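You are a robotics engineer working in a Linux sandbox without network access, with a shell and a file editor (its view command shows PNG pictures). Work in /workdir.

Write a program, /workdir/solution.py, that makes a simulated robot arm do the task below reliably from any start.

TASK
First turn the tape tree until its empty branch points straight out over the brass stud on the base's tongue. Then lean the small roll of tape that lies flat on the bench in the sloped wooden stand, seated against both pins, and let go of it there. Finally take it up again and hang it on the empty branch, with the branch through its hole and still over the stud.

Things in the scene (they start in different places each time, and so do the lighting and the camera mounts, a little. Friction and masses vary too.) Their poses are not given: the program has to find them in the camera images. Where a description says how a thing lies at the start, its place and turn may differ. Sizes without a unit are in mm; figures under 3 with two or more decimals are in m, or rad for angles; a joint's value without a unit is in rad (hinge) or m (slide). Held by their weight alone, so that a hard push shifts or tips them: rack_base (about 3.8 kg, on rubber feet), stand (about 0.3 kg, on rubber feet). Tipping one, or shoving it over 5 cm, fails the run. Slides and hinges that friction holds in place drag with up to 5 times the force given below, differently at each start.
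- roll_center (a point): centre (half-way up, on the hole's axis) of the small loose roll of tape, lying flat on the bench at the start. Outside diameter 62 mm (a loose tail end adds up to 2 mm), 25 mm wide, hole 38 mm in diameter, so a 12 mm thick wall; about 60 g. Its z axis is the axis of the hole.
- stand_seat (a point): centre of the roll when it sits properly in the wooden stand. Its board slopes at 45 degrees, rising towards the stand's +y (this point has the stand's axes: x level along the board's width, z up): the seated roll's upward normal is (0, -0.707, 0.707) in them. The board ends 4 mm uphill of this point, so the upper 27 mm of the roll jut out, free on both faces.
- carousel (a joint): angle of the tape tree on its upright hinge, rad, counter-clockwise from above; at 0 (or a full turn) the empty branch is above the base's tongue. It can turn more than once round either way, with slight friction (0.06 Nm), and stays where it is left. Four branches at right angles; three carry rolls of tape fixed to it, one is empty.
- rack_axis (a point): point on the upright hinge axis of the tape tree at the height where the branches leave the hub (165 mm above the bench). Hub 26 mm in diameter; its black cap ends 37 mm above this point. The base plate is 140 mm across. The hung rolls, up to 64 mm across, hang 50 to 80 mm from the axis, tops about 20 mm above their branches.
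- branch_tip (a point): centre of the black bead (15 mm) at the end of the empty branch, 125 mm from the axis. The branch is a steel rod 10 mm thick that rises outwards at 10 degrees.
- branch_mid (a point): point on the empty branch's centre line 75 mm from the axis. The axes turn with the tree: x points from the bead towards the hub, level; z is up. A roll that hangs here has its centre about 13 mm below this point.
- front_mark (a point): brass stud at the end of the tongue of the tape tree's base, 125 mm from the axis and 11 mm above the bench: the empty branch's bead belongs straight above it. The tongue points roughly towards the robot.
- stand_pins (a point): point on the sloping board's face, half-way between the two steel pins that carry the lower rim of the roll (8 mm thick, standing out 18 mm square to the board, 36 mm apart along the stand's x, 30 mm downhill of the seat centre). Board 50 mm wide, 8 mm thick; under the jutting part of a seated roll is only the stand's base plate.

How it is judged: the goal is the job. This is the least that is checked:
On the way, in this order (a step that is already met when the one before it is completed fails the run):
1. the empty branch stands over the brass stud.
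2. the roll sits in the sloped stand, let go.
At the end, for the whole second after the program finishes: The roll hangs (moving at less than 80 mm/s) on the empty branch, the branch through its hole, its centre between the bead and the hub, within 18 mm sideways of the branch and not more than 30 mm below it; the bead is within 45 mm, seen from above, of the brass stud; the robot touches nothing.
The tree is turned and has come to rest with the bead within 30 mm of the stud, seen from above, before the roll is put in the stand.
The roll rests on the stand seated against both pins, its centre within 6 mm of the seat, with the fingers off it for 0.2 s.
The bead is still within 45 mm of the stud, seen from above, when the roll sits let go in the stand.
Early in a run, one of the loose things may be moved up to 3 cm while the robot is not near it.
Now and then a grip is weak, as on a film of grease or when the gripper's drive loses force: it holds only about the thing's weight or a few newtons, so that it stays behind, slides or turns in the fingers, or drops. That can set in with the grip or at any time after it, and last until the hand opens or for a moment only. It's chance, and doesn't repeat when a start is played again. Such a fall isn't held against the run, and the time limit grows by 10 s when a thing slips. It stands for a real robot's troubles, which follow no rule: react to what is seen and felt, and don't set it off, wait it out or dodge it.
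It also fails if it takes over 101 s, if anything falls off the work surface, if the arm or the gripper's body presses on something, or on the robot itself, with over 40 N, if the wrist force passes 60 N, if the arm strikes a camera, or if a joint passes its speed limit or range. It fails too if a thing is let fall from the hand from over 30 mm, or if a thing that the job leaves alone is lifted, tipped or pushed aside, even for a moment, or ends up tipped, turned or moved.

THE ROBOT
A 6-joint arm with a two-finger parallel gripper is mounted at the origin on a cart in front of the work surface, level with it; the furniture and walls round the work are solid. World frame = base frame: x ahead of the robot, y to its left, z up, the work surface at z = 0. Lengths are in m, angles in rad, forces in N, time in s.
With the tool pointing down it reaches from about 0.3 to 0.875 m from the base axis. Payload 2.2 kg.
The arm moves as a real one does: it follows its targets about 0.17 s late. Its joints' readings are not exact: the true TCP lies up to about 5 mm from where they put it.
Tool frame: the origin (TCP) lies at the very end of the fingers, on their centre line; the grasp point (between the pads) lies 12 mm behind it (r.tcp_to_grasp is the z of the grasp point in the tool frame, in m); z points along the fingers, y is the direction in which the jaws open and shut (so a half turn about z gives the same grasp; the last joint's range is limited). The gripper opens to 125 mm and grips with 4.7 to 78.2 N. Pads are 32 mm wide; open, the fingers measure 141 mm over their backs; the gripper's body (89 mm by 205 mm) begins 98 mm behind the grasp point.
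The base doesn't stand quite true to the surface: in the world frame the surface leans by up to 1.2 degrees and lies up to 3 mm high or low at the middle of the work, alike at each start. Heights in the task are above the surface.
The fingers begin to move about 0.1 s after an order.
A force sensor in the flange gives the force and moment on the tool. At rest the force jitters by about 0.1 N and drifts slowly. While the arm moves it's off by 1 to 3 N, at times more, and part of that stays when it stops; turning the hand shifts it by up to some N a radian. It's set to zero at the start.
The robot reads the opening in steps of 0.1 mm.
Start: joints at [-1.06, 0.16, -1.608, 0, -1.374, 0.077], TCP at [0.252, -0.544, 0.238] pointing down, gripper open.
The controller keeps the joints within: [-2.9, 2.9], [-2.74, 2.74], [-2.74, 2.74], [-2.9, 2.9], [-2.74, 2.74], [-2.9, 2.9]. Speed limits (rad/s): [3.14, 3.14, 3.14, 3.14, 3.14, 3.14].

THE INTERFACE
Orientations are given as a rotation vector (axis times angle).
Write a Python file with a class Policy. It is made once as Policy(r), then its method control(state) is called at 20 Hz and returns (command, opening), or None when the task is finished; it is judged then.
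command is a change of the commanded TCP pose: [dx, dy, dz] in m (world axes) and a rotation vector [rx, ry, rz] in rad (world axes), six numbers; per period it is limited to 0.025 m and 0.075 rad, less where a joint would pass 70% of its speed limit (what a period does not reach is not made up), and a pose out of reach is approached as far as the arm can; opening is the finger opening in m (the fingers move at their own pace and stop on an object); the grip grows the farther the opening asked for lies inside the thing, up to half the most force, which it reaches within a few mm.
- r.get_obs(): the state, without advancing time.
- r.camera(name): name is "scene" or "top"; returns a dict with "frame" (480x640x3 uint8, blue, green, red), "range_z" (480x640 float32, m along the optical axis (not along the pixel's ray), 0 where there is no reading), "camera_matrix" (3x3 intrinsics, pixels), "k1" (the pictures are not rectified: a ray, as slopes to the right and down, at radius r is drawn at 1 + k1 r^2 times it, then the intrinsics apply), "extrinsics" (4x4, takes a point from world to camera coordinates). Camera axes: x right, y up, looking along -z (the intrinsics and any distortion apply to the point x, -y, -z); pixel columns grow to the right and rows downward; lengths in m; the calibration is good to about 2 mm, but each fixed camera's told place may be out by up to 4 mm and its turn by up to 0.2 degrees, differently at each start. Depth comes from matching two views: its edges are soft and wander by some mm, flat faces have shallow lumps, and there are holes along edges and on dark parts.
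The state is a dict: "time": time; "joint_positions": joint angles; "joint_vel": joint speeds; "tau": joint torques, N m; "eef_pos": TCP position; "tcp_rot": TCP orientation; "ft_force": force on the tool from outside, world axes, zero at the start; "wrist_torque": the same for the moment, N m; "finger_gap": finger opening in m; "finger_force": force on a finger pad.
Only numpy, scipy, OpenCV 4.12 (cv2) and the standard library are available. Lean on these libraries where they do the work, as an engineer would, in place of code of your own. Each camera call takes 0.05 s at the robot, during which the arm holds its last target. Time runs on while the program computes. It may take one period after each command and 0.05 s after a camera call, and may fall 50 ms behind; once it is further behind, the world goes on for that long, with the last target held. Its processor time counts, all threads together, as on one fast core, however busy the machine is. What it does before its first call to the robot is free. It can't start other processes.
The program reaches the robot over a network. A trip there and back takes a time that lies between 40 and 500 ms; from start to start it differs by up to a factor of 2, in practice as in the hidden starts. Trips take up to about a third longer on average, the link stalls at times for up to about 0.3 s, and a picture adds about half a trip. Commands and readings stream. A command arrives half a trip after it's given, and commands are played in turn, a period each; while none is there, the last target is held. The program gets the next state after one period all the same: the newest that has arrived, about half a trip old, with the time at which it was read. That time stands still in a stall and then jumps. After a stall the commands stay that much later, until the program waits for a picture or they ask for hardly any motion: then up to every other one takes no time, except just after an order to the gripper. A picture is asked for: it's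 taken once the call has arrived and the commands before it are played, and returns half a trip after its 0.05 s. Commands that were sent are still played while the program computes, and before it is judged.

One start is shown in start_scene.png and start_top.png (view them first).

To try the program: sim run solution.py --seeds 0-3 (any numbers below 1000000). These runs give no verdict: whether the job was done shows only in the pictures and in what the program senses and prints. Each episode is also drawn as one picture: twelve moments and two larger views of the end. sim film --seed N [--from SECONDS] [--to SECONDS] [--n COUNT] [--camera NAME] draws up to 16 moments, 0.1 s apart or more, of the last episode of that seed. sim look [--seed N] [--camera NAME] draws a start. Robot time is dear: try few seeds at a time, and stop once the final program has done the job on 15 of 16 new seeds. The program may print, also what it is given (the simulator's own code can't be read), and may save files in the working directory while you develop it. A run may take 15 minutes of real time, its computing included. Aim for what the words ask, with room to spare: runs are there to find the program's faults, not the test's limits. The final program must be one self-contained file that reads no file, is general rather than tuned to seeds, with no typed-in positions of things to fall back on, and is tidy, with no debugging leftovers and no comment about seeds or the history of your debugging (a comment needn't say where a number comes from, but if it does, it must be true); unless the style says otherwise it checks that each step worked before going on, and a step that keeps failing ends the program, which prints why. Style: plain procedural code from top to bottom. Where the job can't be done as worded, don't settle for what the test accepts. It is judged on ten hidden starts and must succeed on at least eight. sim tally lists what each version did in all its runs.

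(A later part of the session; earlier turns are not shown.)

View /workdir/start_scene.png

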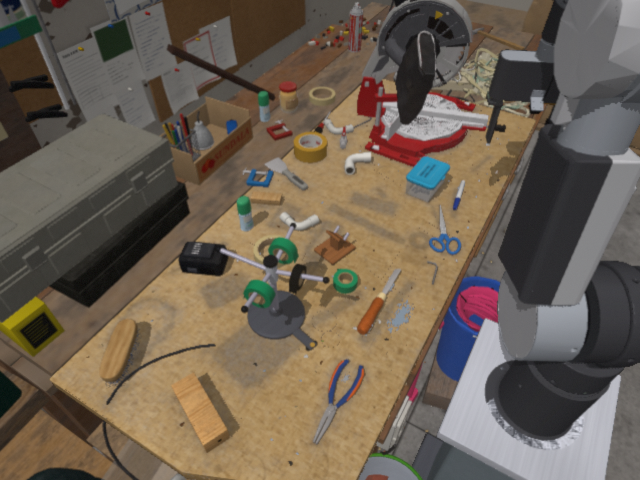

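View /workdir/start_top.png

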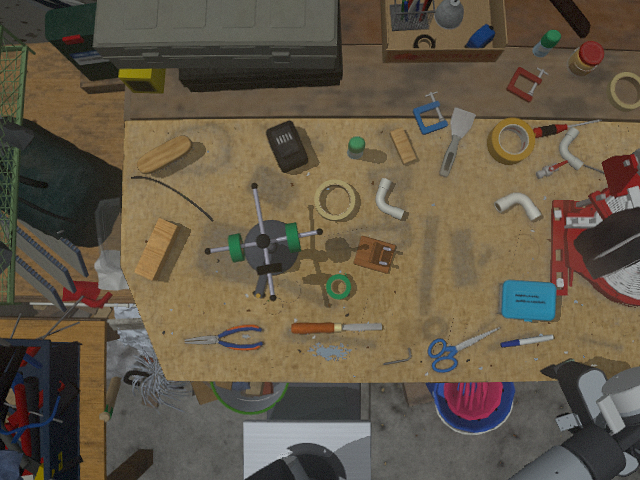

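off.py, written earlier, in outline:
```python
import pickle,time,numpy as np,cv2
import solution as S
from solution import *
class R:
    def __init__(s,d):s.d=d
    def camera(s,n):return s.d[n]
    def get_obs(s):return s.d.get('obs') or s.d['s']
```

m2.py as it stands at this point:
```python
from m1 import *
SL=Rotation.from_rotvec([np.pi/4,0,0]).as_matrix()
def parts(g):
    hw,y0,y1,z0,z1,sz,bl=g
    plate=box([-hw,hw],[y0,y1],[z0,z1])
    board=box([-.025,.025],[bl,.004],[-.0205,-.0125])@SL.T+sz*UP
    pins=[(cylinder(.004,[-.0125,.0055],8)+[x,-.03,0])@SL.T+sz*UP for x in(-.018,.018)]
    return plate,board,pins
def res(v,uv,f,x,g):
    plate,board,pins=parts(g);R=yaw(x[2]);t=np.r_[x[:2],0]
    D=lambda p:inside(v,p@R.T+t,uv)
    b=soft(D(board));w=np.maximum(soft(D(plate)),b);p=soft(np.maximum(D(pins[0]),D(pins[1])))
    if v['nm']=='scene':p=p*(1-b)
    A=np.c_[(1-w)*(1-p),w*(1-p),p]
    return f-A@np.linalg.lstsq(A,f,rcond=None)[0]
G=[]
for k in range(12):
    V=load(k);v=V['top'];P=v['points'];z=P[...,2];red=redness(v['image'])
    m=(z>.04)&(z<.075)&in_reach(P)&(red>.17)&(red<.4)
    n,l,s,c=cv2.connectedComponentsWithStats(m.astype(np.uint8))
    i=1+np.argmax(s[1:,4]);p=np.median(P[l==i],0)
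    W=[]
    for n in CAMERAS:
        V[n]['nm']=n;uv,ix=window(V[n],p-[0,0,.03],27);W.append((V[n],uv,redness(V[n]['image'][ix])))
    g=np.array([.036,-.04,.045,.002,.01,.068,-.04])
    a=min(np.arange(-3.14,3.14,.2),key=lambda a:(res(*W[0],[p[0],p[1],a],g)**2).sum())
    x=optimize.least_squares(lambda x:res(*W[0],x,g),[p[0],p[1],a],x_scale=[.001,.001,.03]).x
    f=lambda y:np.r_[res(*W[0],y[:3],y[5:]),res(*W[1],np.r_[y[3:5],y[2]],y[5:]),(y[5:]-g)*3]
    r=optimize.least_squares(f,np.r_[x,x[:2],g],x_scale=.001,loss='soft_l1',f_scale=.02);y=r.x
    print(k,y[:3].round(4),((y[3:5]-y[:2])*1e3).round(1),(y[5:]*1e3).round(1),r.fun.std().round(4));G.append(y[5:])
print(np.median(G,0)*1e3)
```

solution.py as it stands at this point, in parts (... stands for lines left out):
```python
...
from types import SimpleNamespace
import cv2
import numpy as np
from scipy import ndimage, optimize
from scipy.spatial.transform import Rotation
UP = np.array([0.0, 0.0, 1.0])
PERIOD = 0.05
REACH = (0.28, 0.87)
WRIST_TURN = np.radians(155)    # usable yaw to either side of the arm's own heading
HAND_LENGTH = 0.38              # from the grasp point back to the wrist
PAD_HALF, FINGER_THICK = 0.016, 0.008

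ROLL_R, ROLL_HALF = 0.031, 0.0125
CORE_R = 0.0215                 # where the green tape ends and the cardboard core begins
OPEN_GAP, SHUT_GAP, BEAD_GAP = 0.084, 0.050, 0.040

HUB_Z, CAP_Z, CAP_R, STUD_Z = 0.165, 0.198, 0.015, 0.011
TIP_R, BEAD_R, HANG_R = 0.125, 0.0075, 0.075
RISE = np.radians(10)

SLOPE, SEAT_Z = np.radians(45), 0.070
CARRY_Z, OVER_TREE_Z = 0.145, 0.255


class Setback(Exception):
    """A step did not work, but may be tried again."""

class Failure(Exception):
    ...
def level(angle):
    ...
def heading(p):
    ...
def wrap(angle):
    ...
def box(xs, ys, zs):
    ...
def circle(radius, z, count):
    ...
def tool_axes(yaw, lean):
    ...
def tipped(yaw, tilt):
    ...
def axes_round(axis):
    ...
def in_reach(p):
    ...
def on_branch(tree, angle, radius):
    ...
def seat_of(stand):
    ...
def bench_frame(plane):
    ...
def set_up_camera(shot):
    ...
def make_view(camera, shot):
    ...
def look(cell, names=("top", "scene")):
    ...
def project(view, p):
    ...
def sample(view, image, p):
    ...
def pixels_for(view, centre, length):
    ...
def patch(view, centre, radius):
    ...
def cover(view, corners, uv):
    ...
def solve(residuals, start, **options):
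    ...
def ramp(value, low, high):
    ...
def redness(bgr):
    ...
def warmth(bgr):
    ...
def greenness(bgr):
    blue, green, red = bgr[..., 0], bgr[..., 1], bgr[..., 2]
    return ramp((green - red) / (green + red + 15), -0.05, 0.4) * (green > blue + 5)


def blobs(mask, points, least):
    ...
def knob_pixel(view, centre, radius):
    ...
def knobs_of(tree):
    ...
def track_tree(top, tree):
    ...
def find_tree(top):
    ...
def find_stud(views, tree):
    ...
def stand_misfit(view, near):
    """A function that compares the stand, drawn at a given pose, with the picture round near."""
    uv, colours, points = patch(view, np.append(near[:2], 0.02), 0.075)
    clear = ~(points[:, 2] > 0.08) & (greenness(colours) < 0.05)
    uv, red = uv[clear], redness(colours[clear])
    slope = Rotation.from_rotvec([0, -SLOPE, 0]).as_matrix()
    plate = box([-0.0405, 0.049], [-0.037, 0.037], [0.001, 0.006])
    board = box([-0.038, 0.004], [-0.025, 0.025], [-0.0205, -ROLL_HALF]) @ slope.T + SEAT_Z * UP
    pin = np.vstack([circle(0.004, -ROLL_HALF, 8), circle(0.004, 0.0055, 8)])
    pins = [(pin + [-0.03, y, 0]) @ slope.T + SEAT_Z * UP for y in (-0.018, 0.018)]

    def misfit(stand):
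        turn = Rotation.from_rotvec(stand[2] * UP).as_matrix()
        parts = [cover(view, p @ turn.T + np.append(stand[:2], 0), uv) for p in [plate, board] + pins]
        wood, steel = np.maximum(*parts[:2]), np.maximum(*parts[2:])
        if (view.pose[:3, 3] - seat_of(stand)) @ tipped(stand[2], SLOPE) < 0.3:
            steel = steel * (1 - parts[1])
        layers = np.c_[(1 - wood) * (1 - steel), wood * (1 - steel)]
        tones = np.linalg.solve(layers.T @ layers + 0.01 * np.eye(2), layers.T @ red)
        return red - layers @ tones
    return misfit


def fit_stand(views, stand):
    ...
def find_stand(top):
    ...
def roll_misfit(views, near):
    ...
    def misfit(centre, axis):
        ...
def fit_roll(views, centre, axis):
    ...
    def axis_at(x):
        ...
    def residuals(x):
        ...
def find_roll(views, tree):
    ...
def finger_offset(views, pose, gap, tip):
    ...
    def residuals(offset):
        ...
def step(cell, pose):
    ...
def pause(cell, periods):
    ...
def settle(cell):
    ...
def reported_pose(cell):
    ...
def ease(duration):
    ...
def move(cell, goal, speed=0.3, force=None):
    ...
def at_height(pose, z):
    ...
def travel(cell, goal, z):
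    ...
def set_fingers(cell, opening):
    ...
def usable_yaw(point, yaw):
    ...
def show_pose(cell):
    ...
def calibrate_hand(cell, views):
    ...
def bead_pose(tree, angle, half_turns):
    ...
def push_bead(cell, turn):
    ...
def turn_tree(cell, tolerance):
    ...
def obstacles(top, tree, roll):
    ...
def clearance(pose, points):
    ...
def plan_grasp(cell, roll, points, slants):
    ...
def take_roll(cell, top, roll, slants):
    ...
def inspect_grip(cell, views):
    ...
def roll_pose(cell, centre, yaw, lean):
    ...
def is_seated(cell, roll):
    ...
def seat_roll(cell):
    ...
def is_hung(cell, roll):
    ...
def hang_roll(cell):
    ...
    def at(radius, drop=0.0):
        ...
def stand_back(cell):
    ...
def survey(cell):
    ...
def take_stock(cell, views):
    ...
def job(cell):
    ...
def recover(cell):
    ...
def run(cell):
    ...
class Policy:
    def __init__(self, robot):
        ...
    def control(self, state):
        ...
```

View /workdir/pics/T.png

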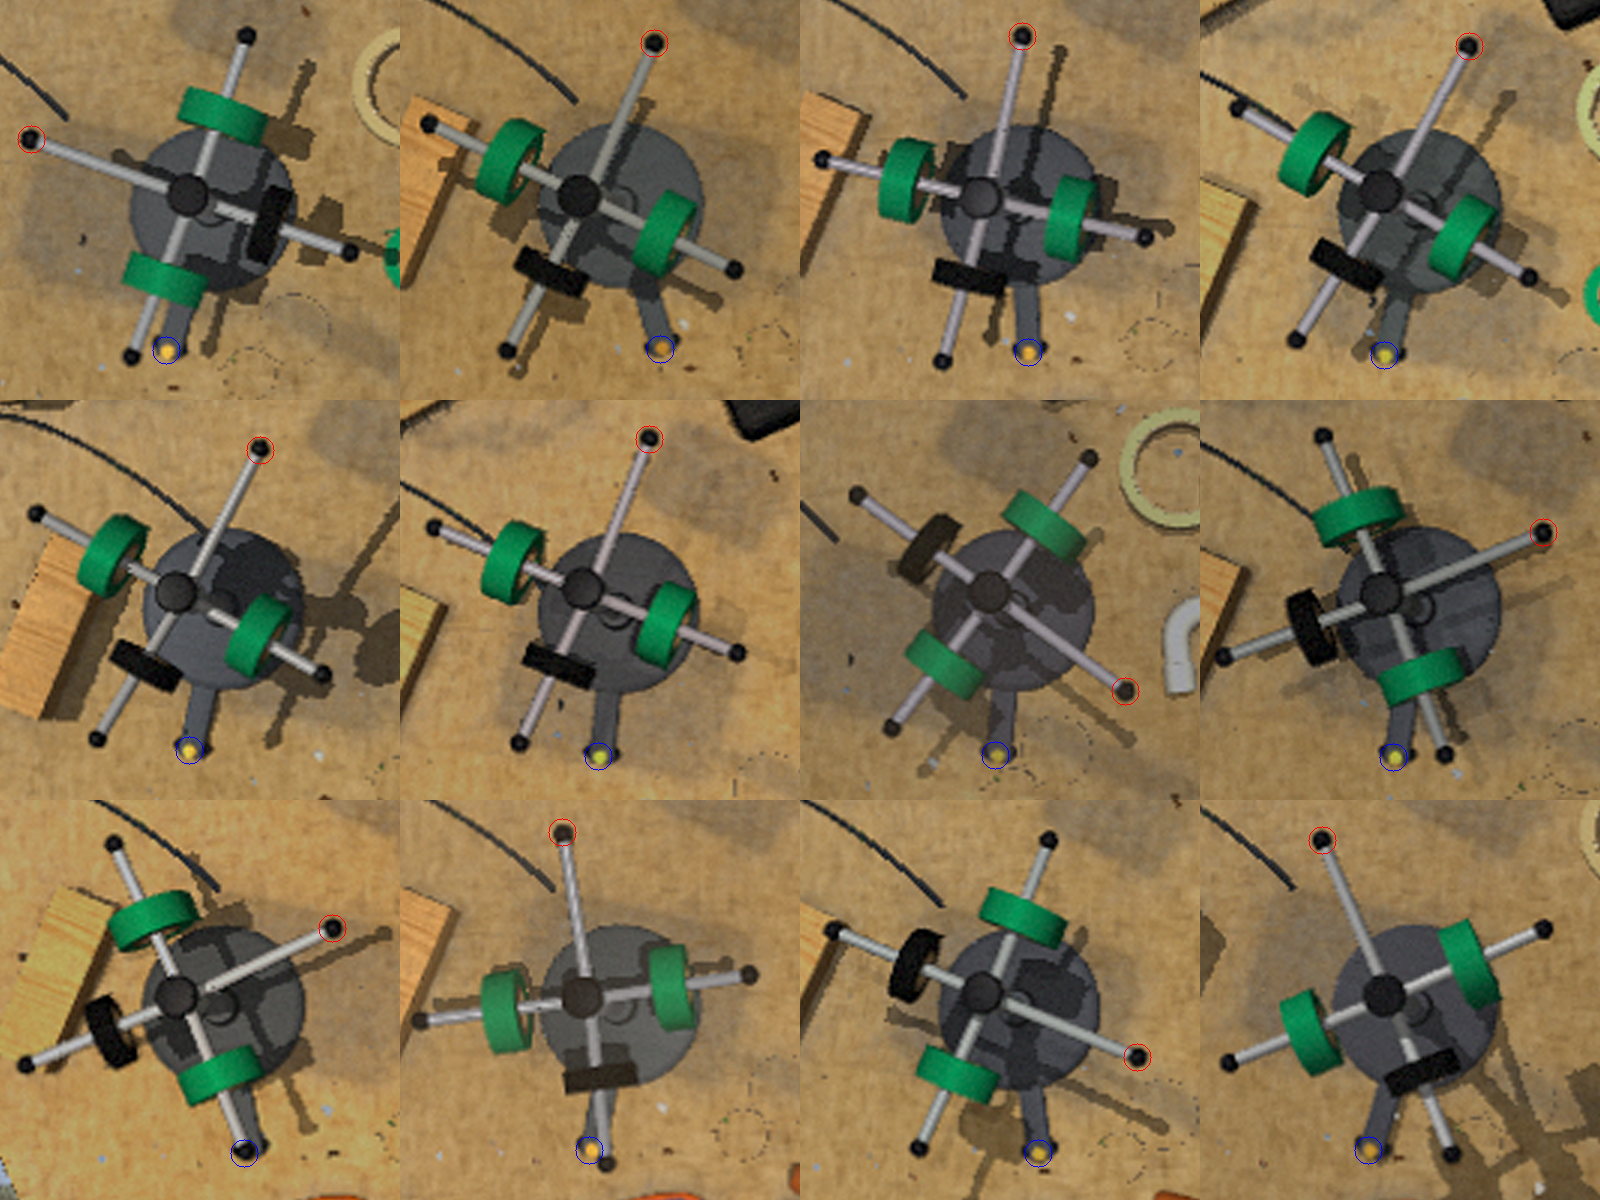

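```bash
cd /workdir; cat > o2.py <<'E'
from off import *
rows=[]
for k in [0,1,3,7,8,9]:
    d=pickle.load(open(f'data/c{k}.pkl','rb'));c=mk(d);V=look(c);r=find_roll(V,c.tree);row=[]
    for v in V:
        u,w=project(v,r.centre).astype(int);vv,uu=np.mgrid[w-20:w+20,u-20:u+20];uv=np.c_[uu.ravel(),vv.ravel()]
        wall=np.vstack([circle(ROLL_R,-ROLL_HALF,20),circle(ROLL_R,ROLL_HALF,20)]);core=circle(CORE_R,ROLL_HALF,16);F=axes_round(r.axis)
        m=(cover(v,wall@F.T+r.centre,uv)*(1-cover(v,core@F.T+r.centre,uv))).reshape(40,40);im=v.image[vv,uu];g=greenness(im)
        row+=[im,np.dstack([g*255]*3),np.dstack([128+(g-m)*128]*3)]
    rows.append(np.hstack(row))
    # plate height by depth
    h=[]
    for v in V:
        q=(v.points-np.append(c.stand[:2],0))@Rotation.from_rotvec(c.stand[2]*UP).as_matrix()
        pl=(q[...,0]>.02)&(q[...,0]<.04)&(abs(q[...,1])<.027);rr=np.hypot(q[...,0],q[...,1]);h.append(np.median(q[pl][:,2])-np.median(q[(rr>.07)&(rr<.1)][:,2]))
    print(np.array(h), V[0].image[tuple(project(V[0],r.centre+[.026,0,.012]).astype(int)[::-1])])
cv2.imwrite('pics/T.png',cv2.resize(np.vstack(rows).astype(np.uint8),None,fx=6,fy=6,interpolation=cv2.INTER_NEAREST))
E
OMP_NUM_THREADS=1 python3 o2.py
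```

View /workdir/pics/T.png

```text
[0.0086 0.0106] [ 85. 140.  15.]
[0.0105 0.0093] [ 76. 138.  16.]
[0.012  0.0126] [ 94. 160.  13.]
[0.0096 0.0084] [ 81. 133.   4.]
[0.0097 0.0076] [ 85. 159.   0.]
[0.0099 0.0097] [ 94. 159.  48.]
```

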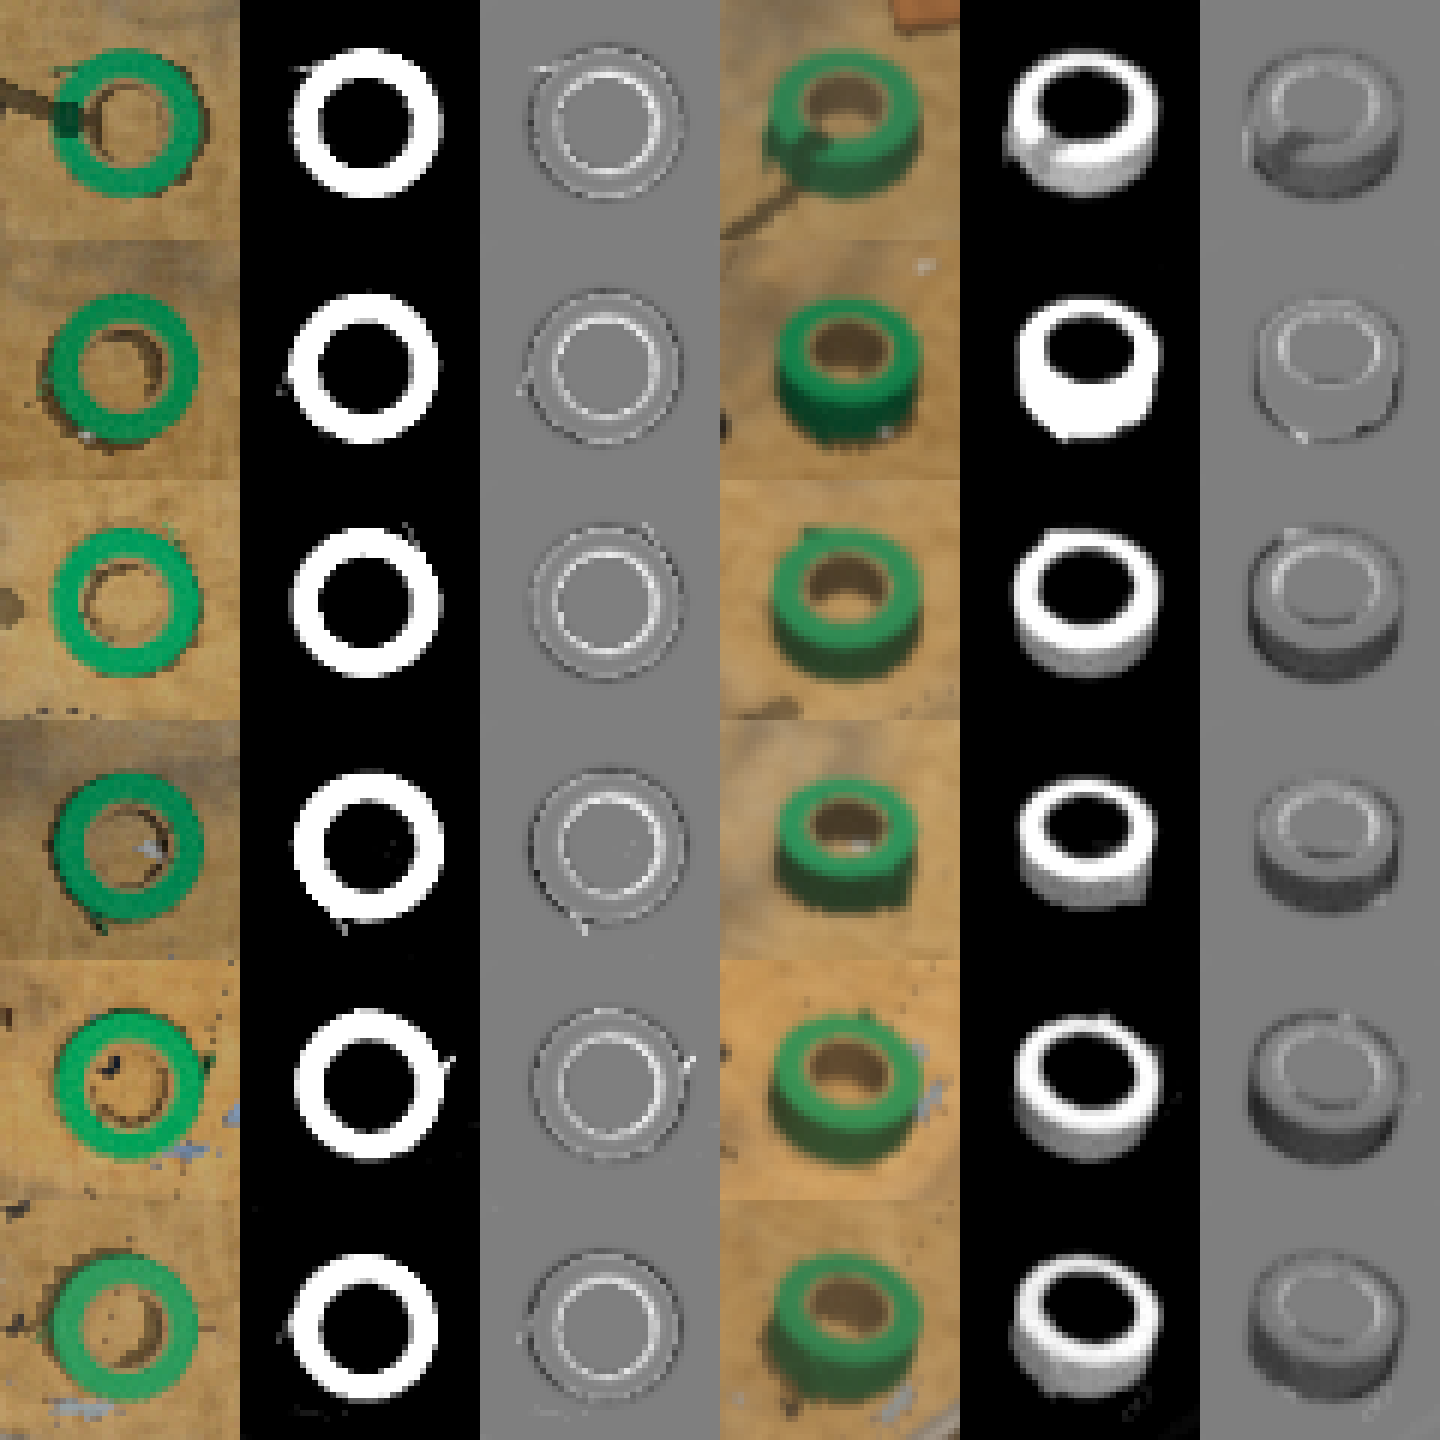

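```bash
cd /workdir; sed -i 's/g=np.array(\[.036,-.04,.045,.002,.01,.068,-.04\])/g=np.array([.037,-.0405,.049,.004,.01,.074,-.038])/; s/(y\[5:\]-g)\*3/(y[5:]-g)*[3,3,3,3,3000,3,300]/' m2.py; OMP_NUM_THREADS=1 python3 m2.py | tail -8
python3 - <<'E'
s=open('solution.py').read()
s=s.replace('''ROLL_R, ROLL_HALF = 0.031, 0.0125
CORE_R = 0.0215                 # where the green tape ends and the cardboard core begins
''','''ROLL_R, HOLE_R, ROLL_HALF = 0.031, 0.019, 0.0125
''').replace('CORE_R','HOLE_R').replace('core','hole').replace('shole','score')
s=s.replace('''    return ramp((green - red) / (green + red + 15), -0.05, 0.4) * (green > blue + 5)''','''    return np.minimum(ramp((green - red) / (green + red + 10), -0.02, 0.16),
                      ramp((green - blue) / (green + blue + 10), 0.04, 0.12))''')
s=s.replace("[0.001, 0.006]","[0.004, 0.010]").replace("np.radians(45), 0.070","np.radians(45), 0.0745")
open('solution.py','w').write(s)
E
sed -i 's/CORE_R/HOLE_R/' o2.py; OMP_NUM_THREADS=1 python3 off.py
```

```text
6 [ 0.6486 -0.22    0.3631] [2.8 1.8] [ 36.9 -40.4  48.2   4.6  10.   73.7 -38. ] 0.0146
7 [ 0.4123 -0.1674  0.1169] [-5.6  1.4] [ 36.9 -40.6  47.8   5.2  10.   75.2 -38. ] 0.0197
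8 [ 0.535  -0.3121 -0.0397] [ 6.  -0.9] [ 36.9 -40.   49.1   5.   10.   74.3 -38. ] 0.0144
9 [ 0.4639 -0.3563  0.2616] [-1.6 -0.3] [ 37.1 -39.8  48.4   3.6  10.   73.5 -38. ] 0.0165
10 [ 0.6079 -0.3191  0.031 ] [-9.   6.3] [ 37.  -40.4  49.5   6.9  10.   74.1 -38. ] 0.0145
11 [ 0.4662 -0.3615 -0.2553] [ 4.1 -4.1] [ 37.1 -40.2  48.1   3.6  10.   74.4 -38. ] 0.0191
[ 37.00206787 -40.35870483  48.73116675   5.1097713    9.99998804
  74.33760641 -37.99931384]
0 [0.28 0.14 0.03] stand [ 0.5479 -0.1834  2.2193] 0.0114 roll [ 0.5405 -0.0594  0.0125] [0.5302 0.3468 1.2151] [-0.0515 -0.0505  0.9974] 0.047 [-60. -15.]
    beads in scene [[0.3, -0.4], [0.2, -1.2], [-0.1, -1.6], [-0.2, -0.7]]
1 [0.22 0.16 0.02] stand [ 0.5248 -0.3643  1.721 ] 0.0112 roll [ 0.5493 -0.0938  0.0125] [0.0146 0.2064 1.2251] [-0.001  -0.0255  0.9997] 0.041 [105. -15.]
    beads in scene [None, [-0.3, -0.1], None, [0.2, -0.3]]
2 [0.22 0.15 0.02] stand [ 0.5425 -0.2622  1.2386] 0.0107 roll [ 0.4325 -0.0932  0.0125] [0.1924 0.194  2.2824] [-0.0145 -0.0288  0.9995] 0.049 [ 75. -15.]
    beads in scene [None, [0.7, 0.7], [0.7, -0.5], [1.0, -0.8]]
3 [0.22 0.14 0.02] stand [ 0.4659 -0.2104  1.4481] 0.0106 roll [0.547  0.0163 0.0125] [-0.3958 -0.2993  0.4105] [0.0128 0.0155 0.9998] 0.064 [-60. -15.]
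    beads in scene [None, [1.0, 1.3], None, [0.6, 0.4]]
4 [0.22 0.14 0.02] stand [ 0.5056 -0.2863  1.3236] 0.01 roll [0.5052 0.0004 0.0125] [-0.6398 -0.2576  2.6046] [0.0428 0.0078 0.9991] 0.047 [ 75. -15.]
    beads in scene [None, [0.7, -0.7], [1.3, -0.7], [0.9, -0.9]]
5 [0.21 0.15 0.02] stand [ 0.4482 -0.2065  1.3192] 0.0108 roll [0.4228 0.0129 0.0125] [-0.1754 -0.2979  1.3431] [-0.0204  0.0101  0.9997] 0.047 [ 75. -15.]
    beads in scene [[-0.9, 2.2], [0.6, 0.4], [-1.1, 1.8], [0.6, -0.6]]
6 [0.21 0.14 0.02] stand [ 0.6487 -0.2203  1.9335] 0.0099 roll [ 0.4878 -0.1157  0.0125] [-0.0769  0.0492  0.5678] [ 0.0141 -0.018   0.9997] 0.05 [90.  0.]
    beads in scene [[0.5, -0.3], [-0.4, -0.7], None, None]
7 [0.22 0.16 0.02] stand [ 0.4123 -0.168   1.6871] 0.0112 roll [ 0.5596 -0.1681  0.0125] [0.0181 0.1327 1.1213] [ 0.0103 -0.012   0.9999] 0.058 [ 90. -15.]
    beads in scene [[-0.4, -0.7], [-1.0, -0.1], None, [-0.9, -0.2]]
8 [0.23 0.14 0.02] stand [ 0.535  -0.312   1.5292] 0.0113 roll [ 0.4087 -0.1066  0.0125] [-0.1243 -0.1341  0.0637] [-0.0061  0.0014  1.    ] 0.06 [ 90. -15.]
    beads in scene [[0.0, -0.3], [-1.1, 0.5], None, [-0.2, 0.8]]
9 [0.21 0.13 0.02] stand [ 0.464  -0.3563  1.8312] 0.0106 roll [ 0.4159 -0.1427  0.0125] [0.2962 0.1332 0.4853] [-0.0055 -0.012   0.9999] 0.046 [  0. -15.]
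    beads in scene [None, [-0.6, 0.1], [-1.0, 0.2], [-0.4, 0.0]]
10 [0.21 0.13 0.02] stand [ 0.6079 -0.319   1.5987] 0.0102 roll [ 0.5097 -0.1713  0.0125] [-0.1175  0.2085  1.7476] [ 0.0097 -0.0221  0.9997] 0.054 [ 90. -15.]
    beads in scene [[1.2, -0.7], [-2.8, 1.4], [1.3, -0.7], [0.4, -0.6]]
11 [0.21 0.14 0.02] stand [ 0.4661 -0.3618  1.3135] 0.0107 roll [ 0.4657 -0.1858  0.0125] [0.0238 0.07   0.3403] [-0.0054 -0.0075  1.    ] 0.042 [ 75. -15.]
    beads in scene [None, [-1.0, 1.1], [-0.3, 0.4], [-0.4, -0.6]]
prepick [0.0044 0.0016 0.0072] 0.023431777954101562
preplace [ 0.0045  0.0028 -0.0006] 0.022822141647338867
placed [ 0.0049  0.0016 -0.0002] 0.022353649139404297
released [0.0042 0.0031 0.0022] 0.02297377586364746
regrip [ 0.0051 -0.0001  0.0045] 0.019063472747802734
prehang [-0.0006  0.004   0.0008] 0.024341583251953125
hung [0.001  0.004  0.0022] 0.023956298828125
```

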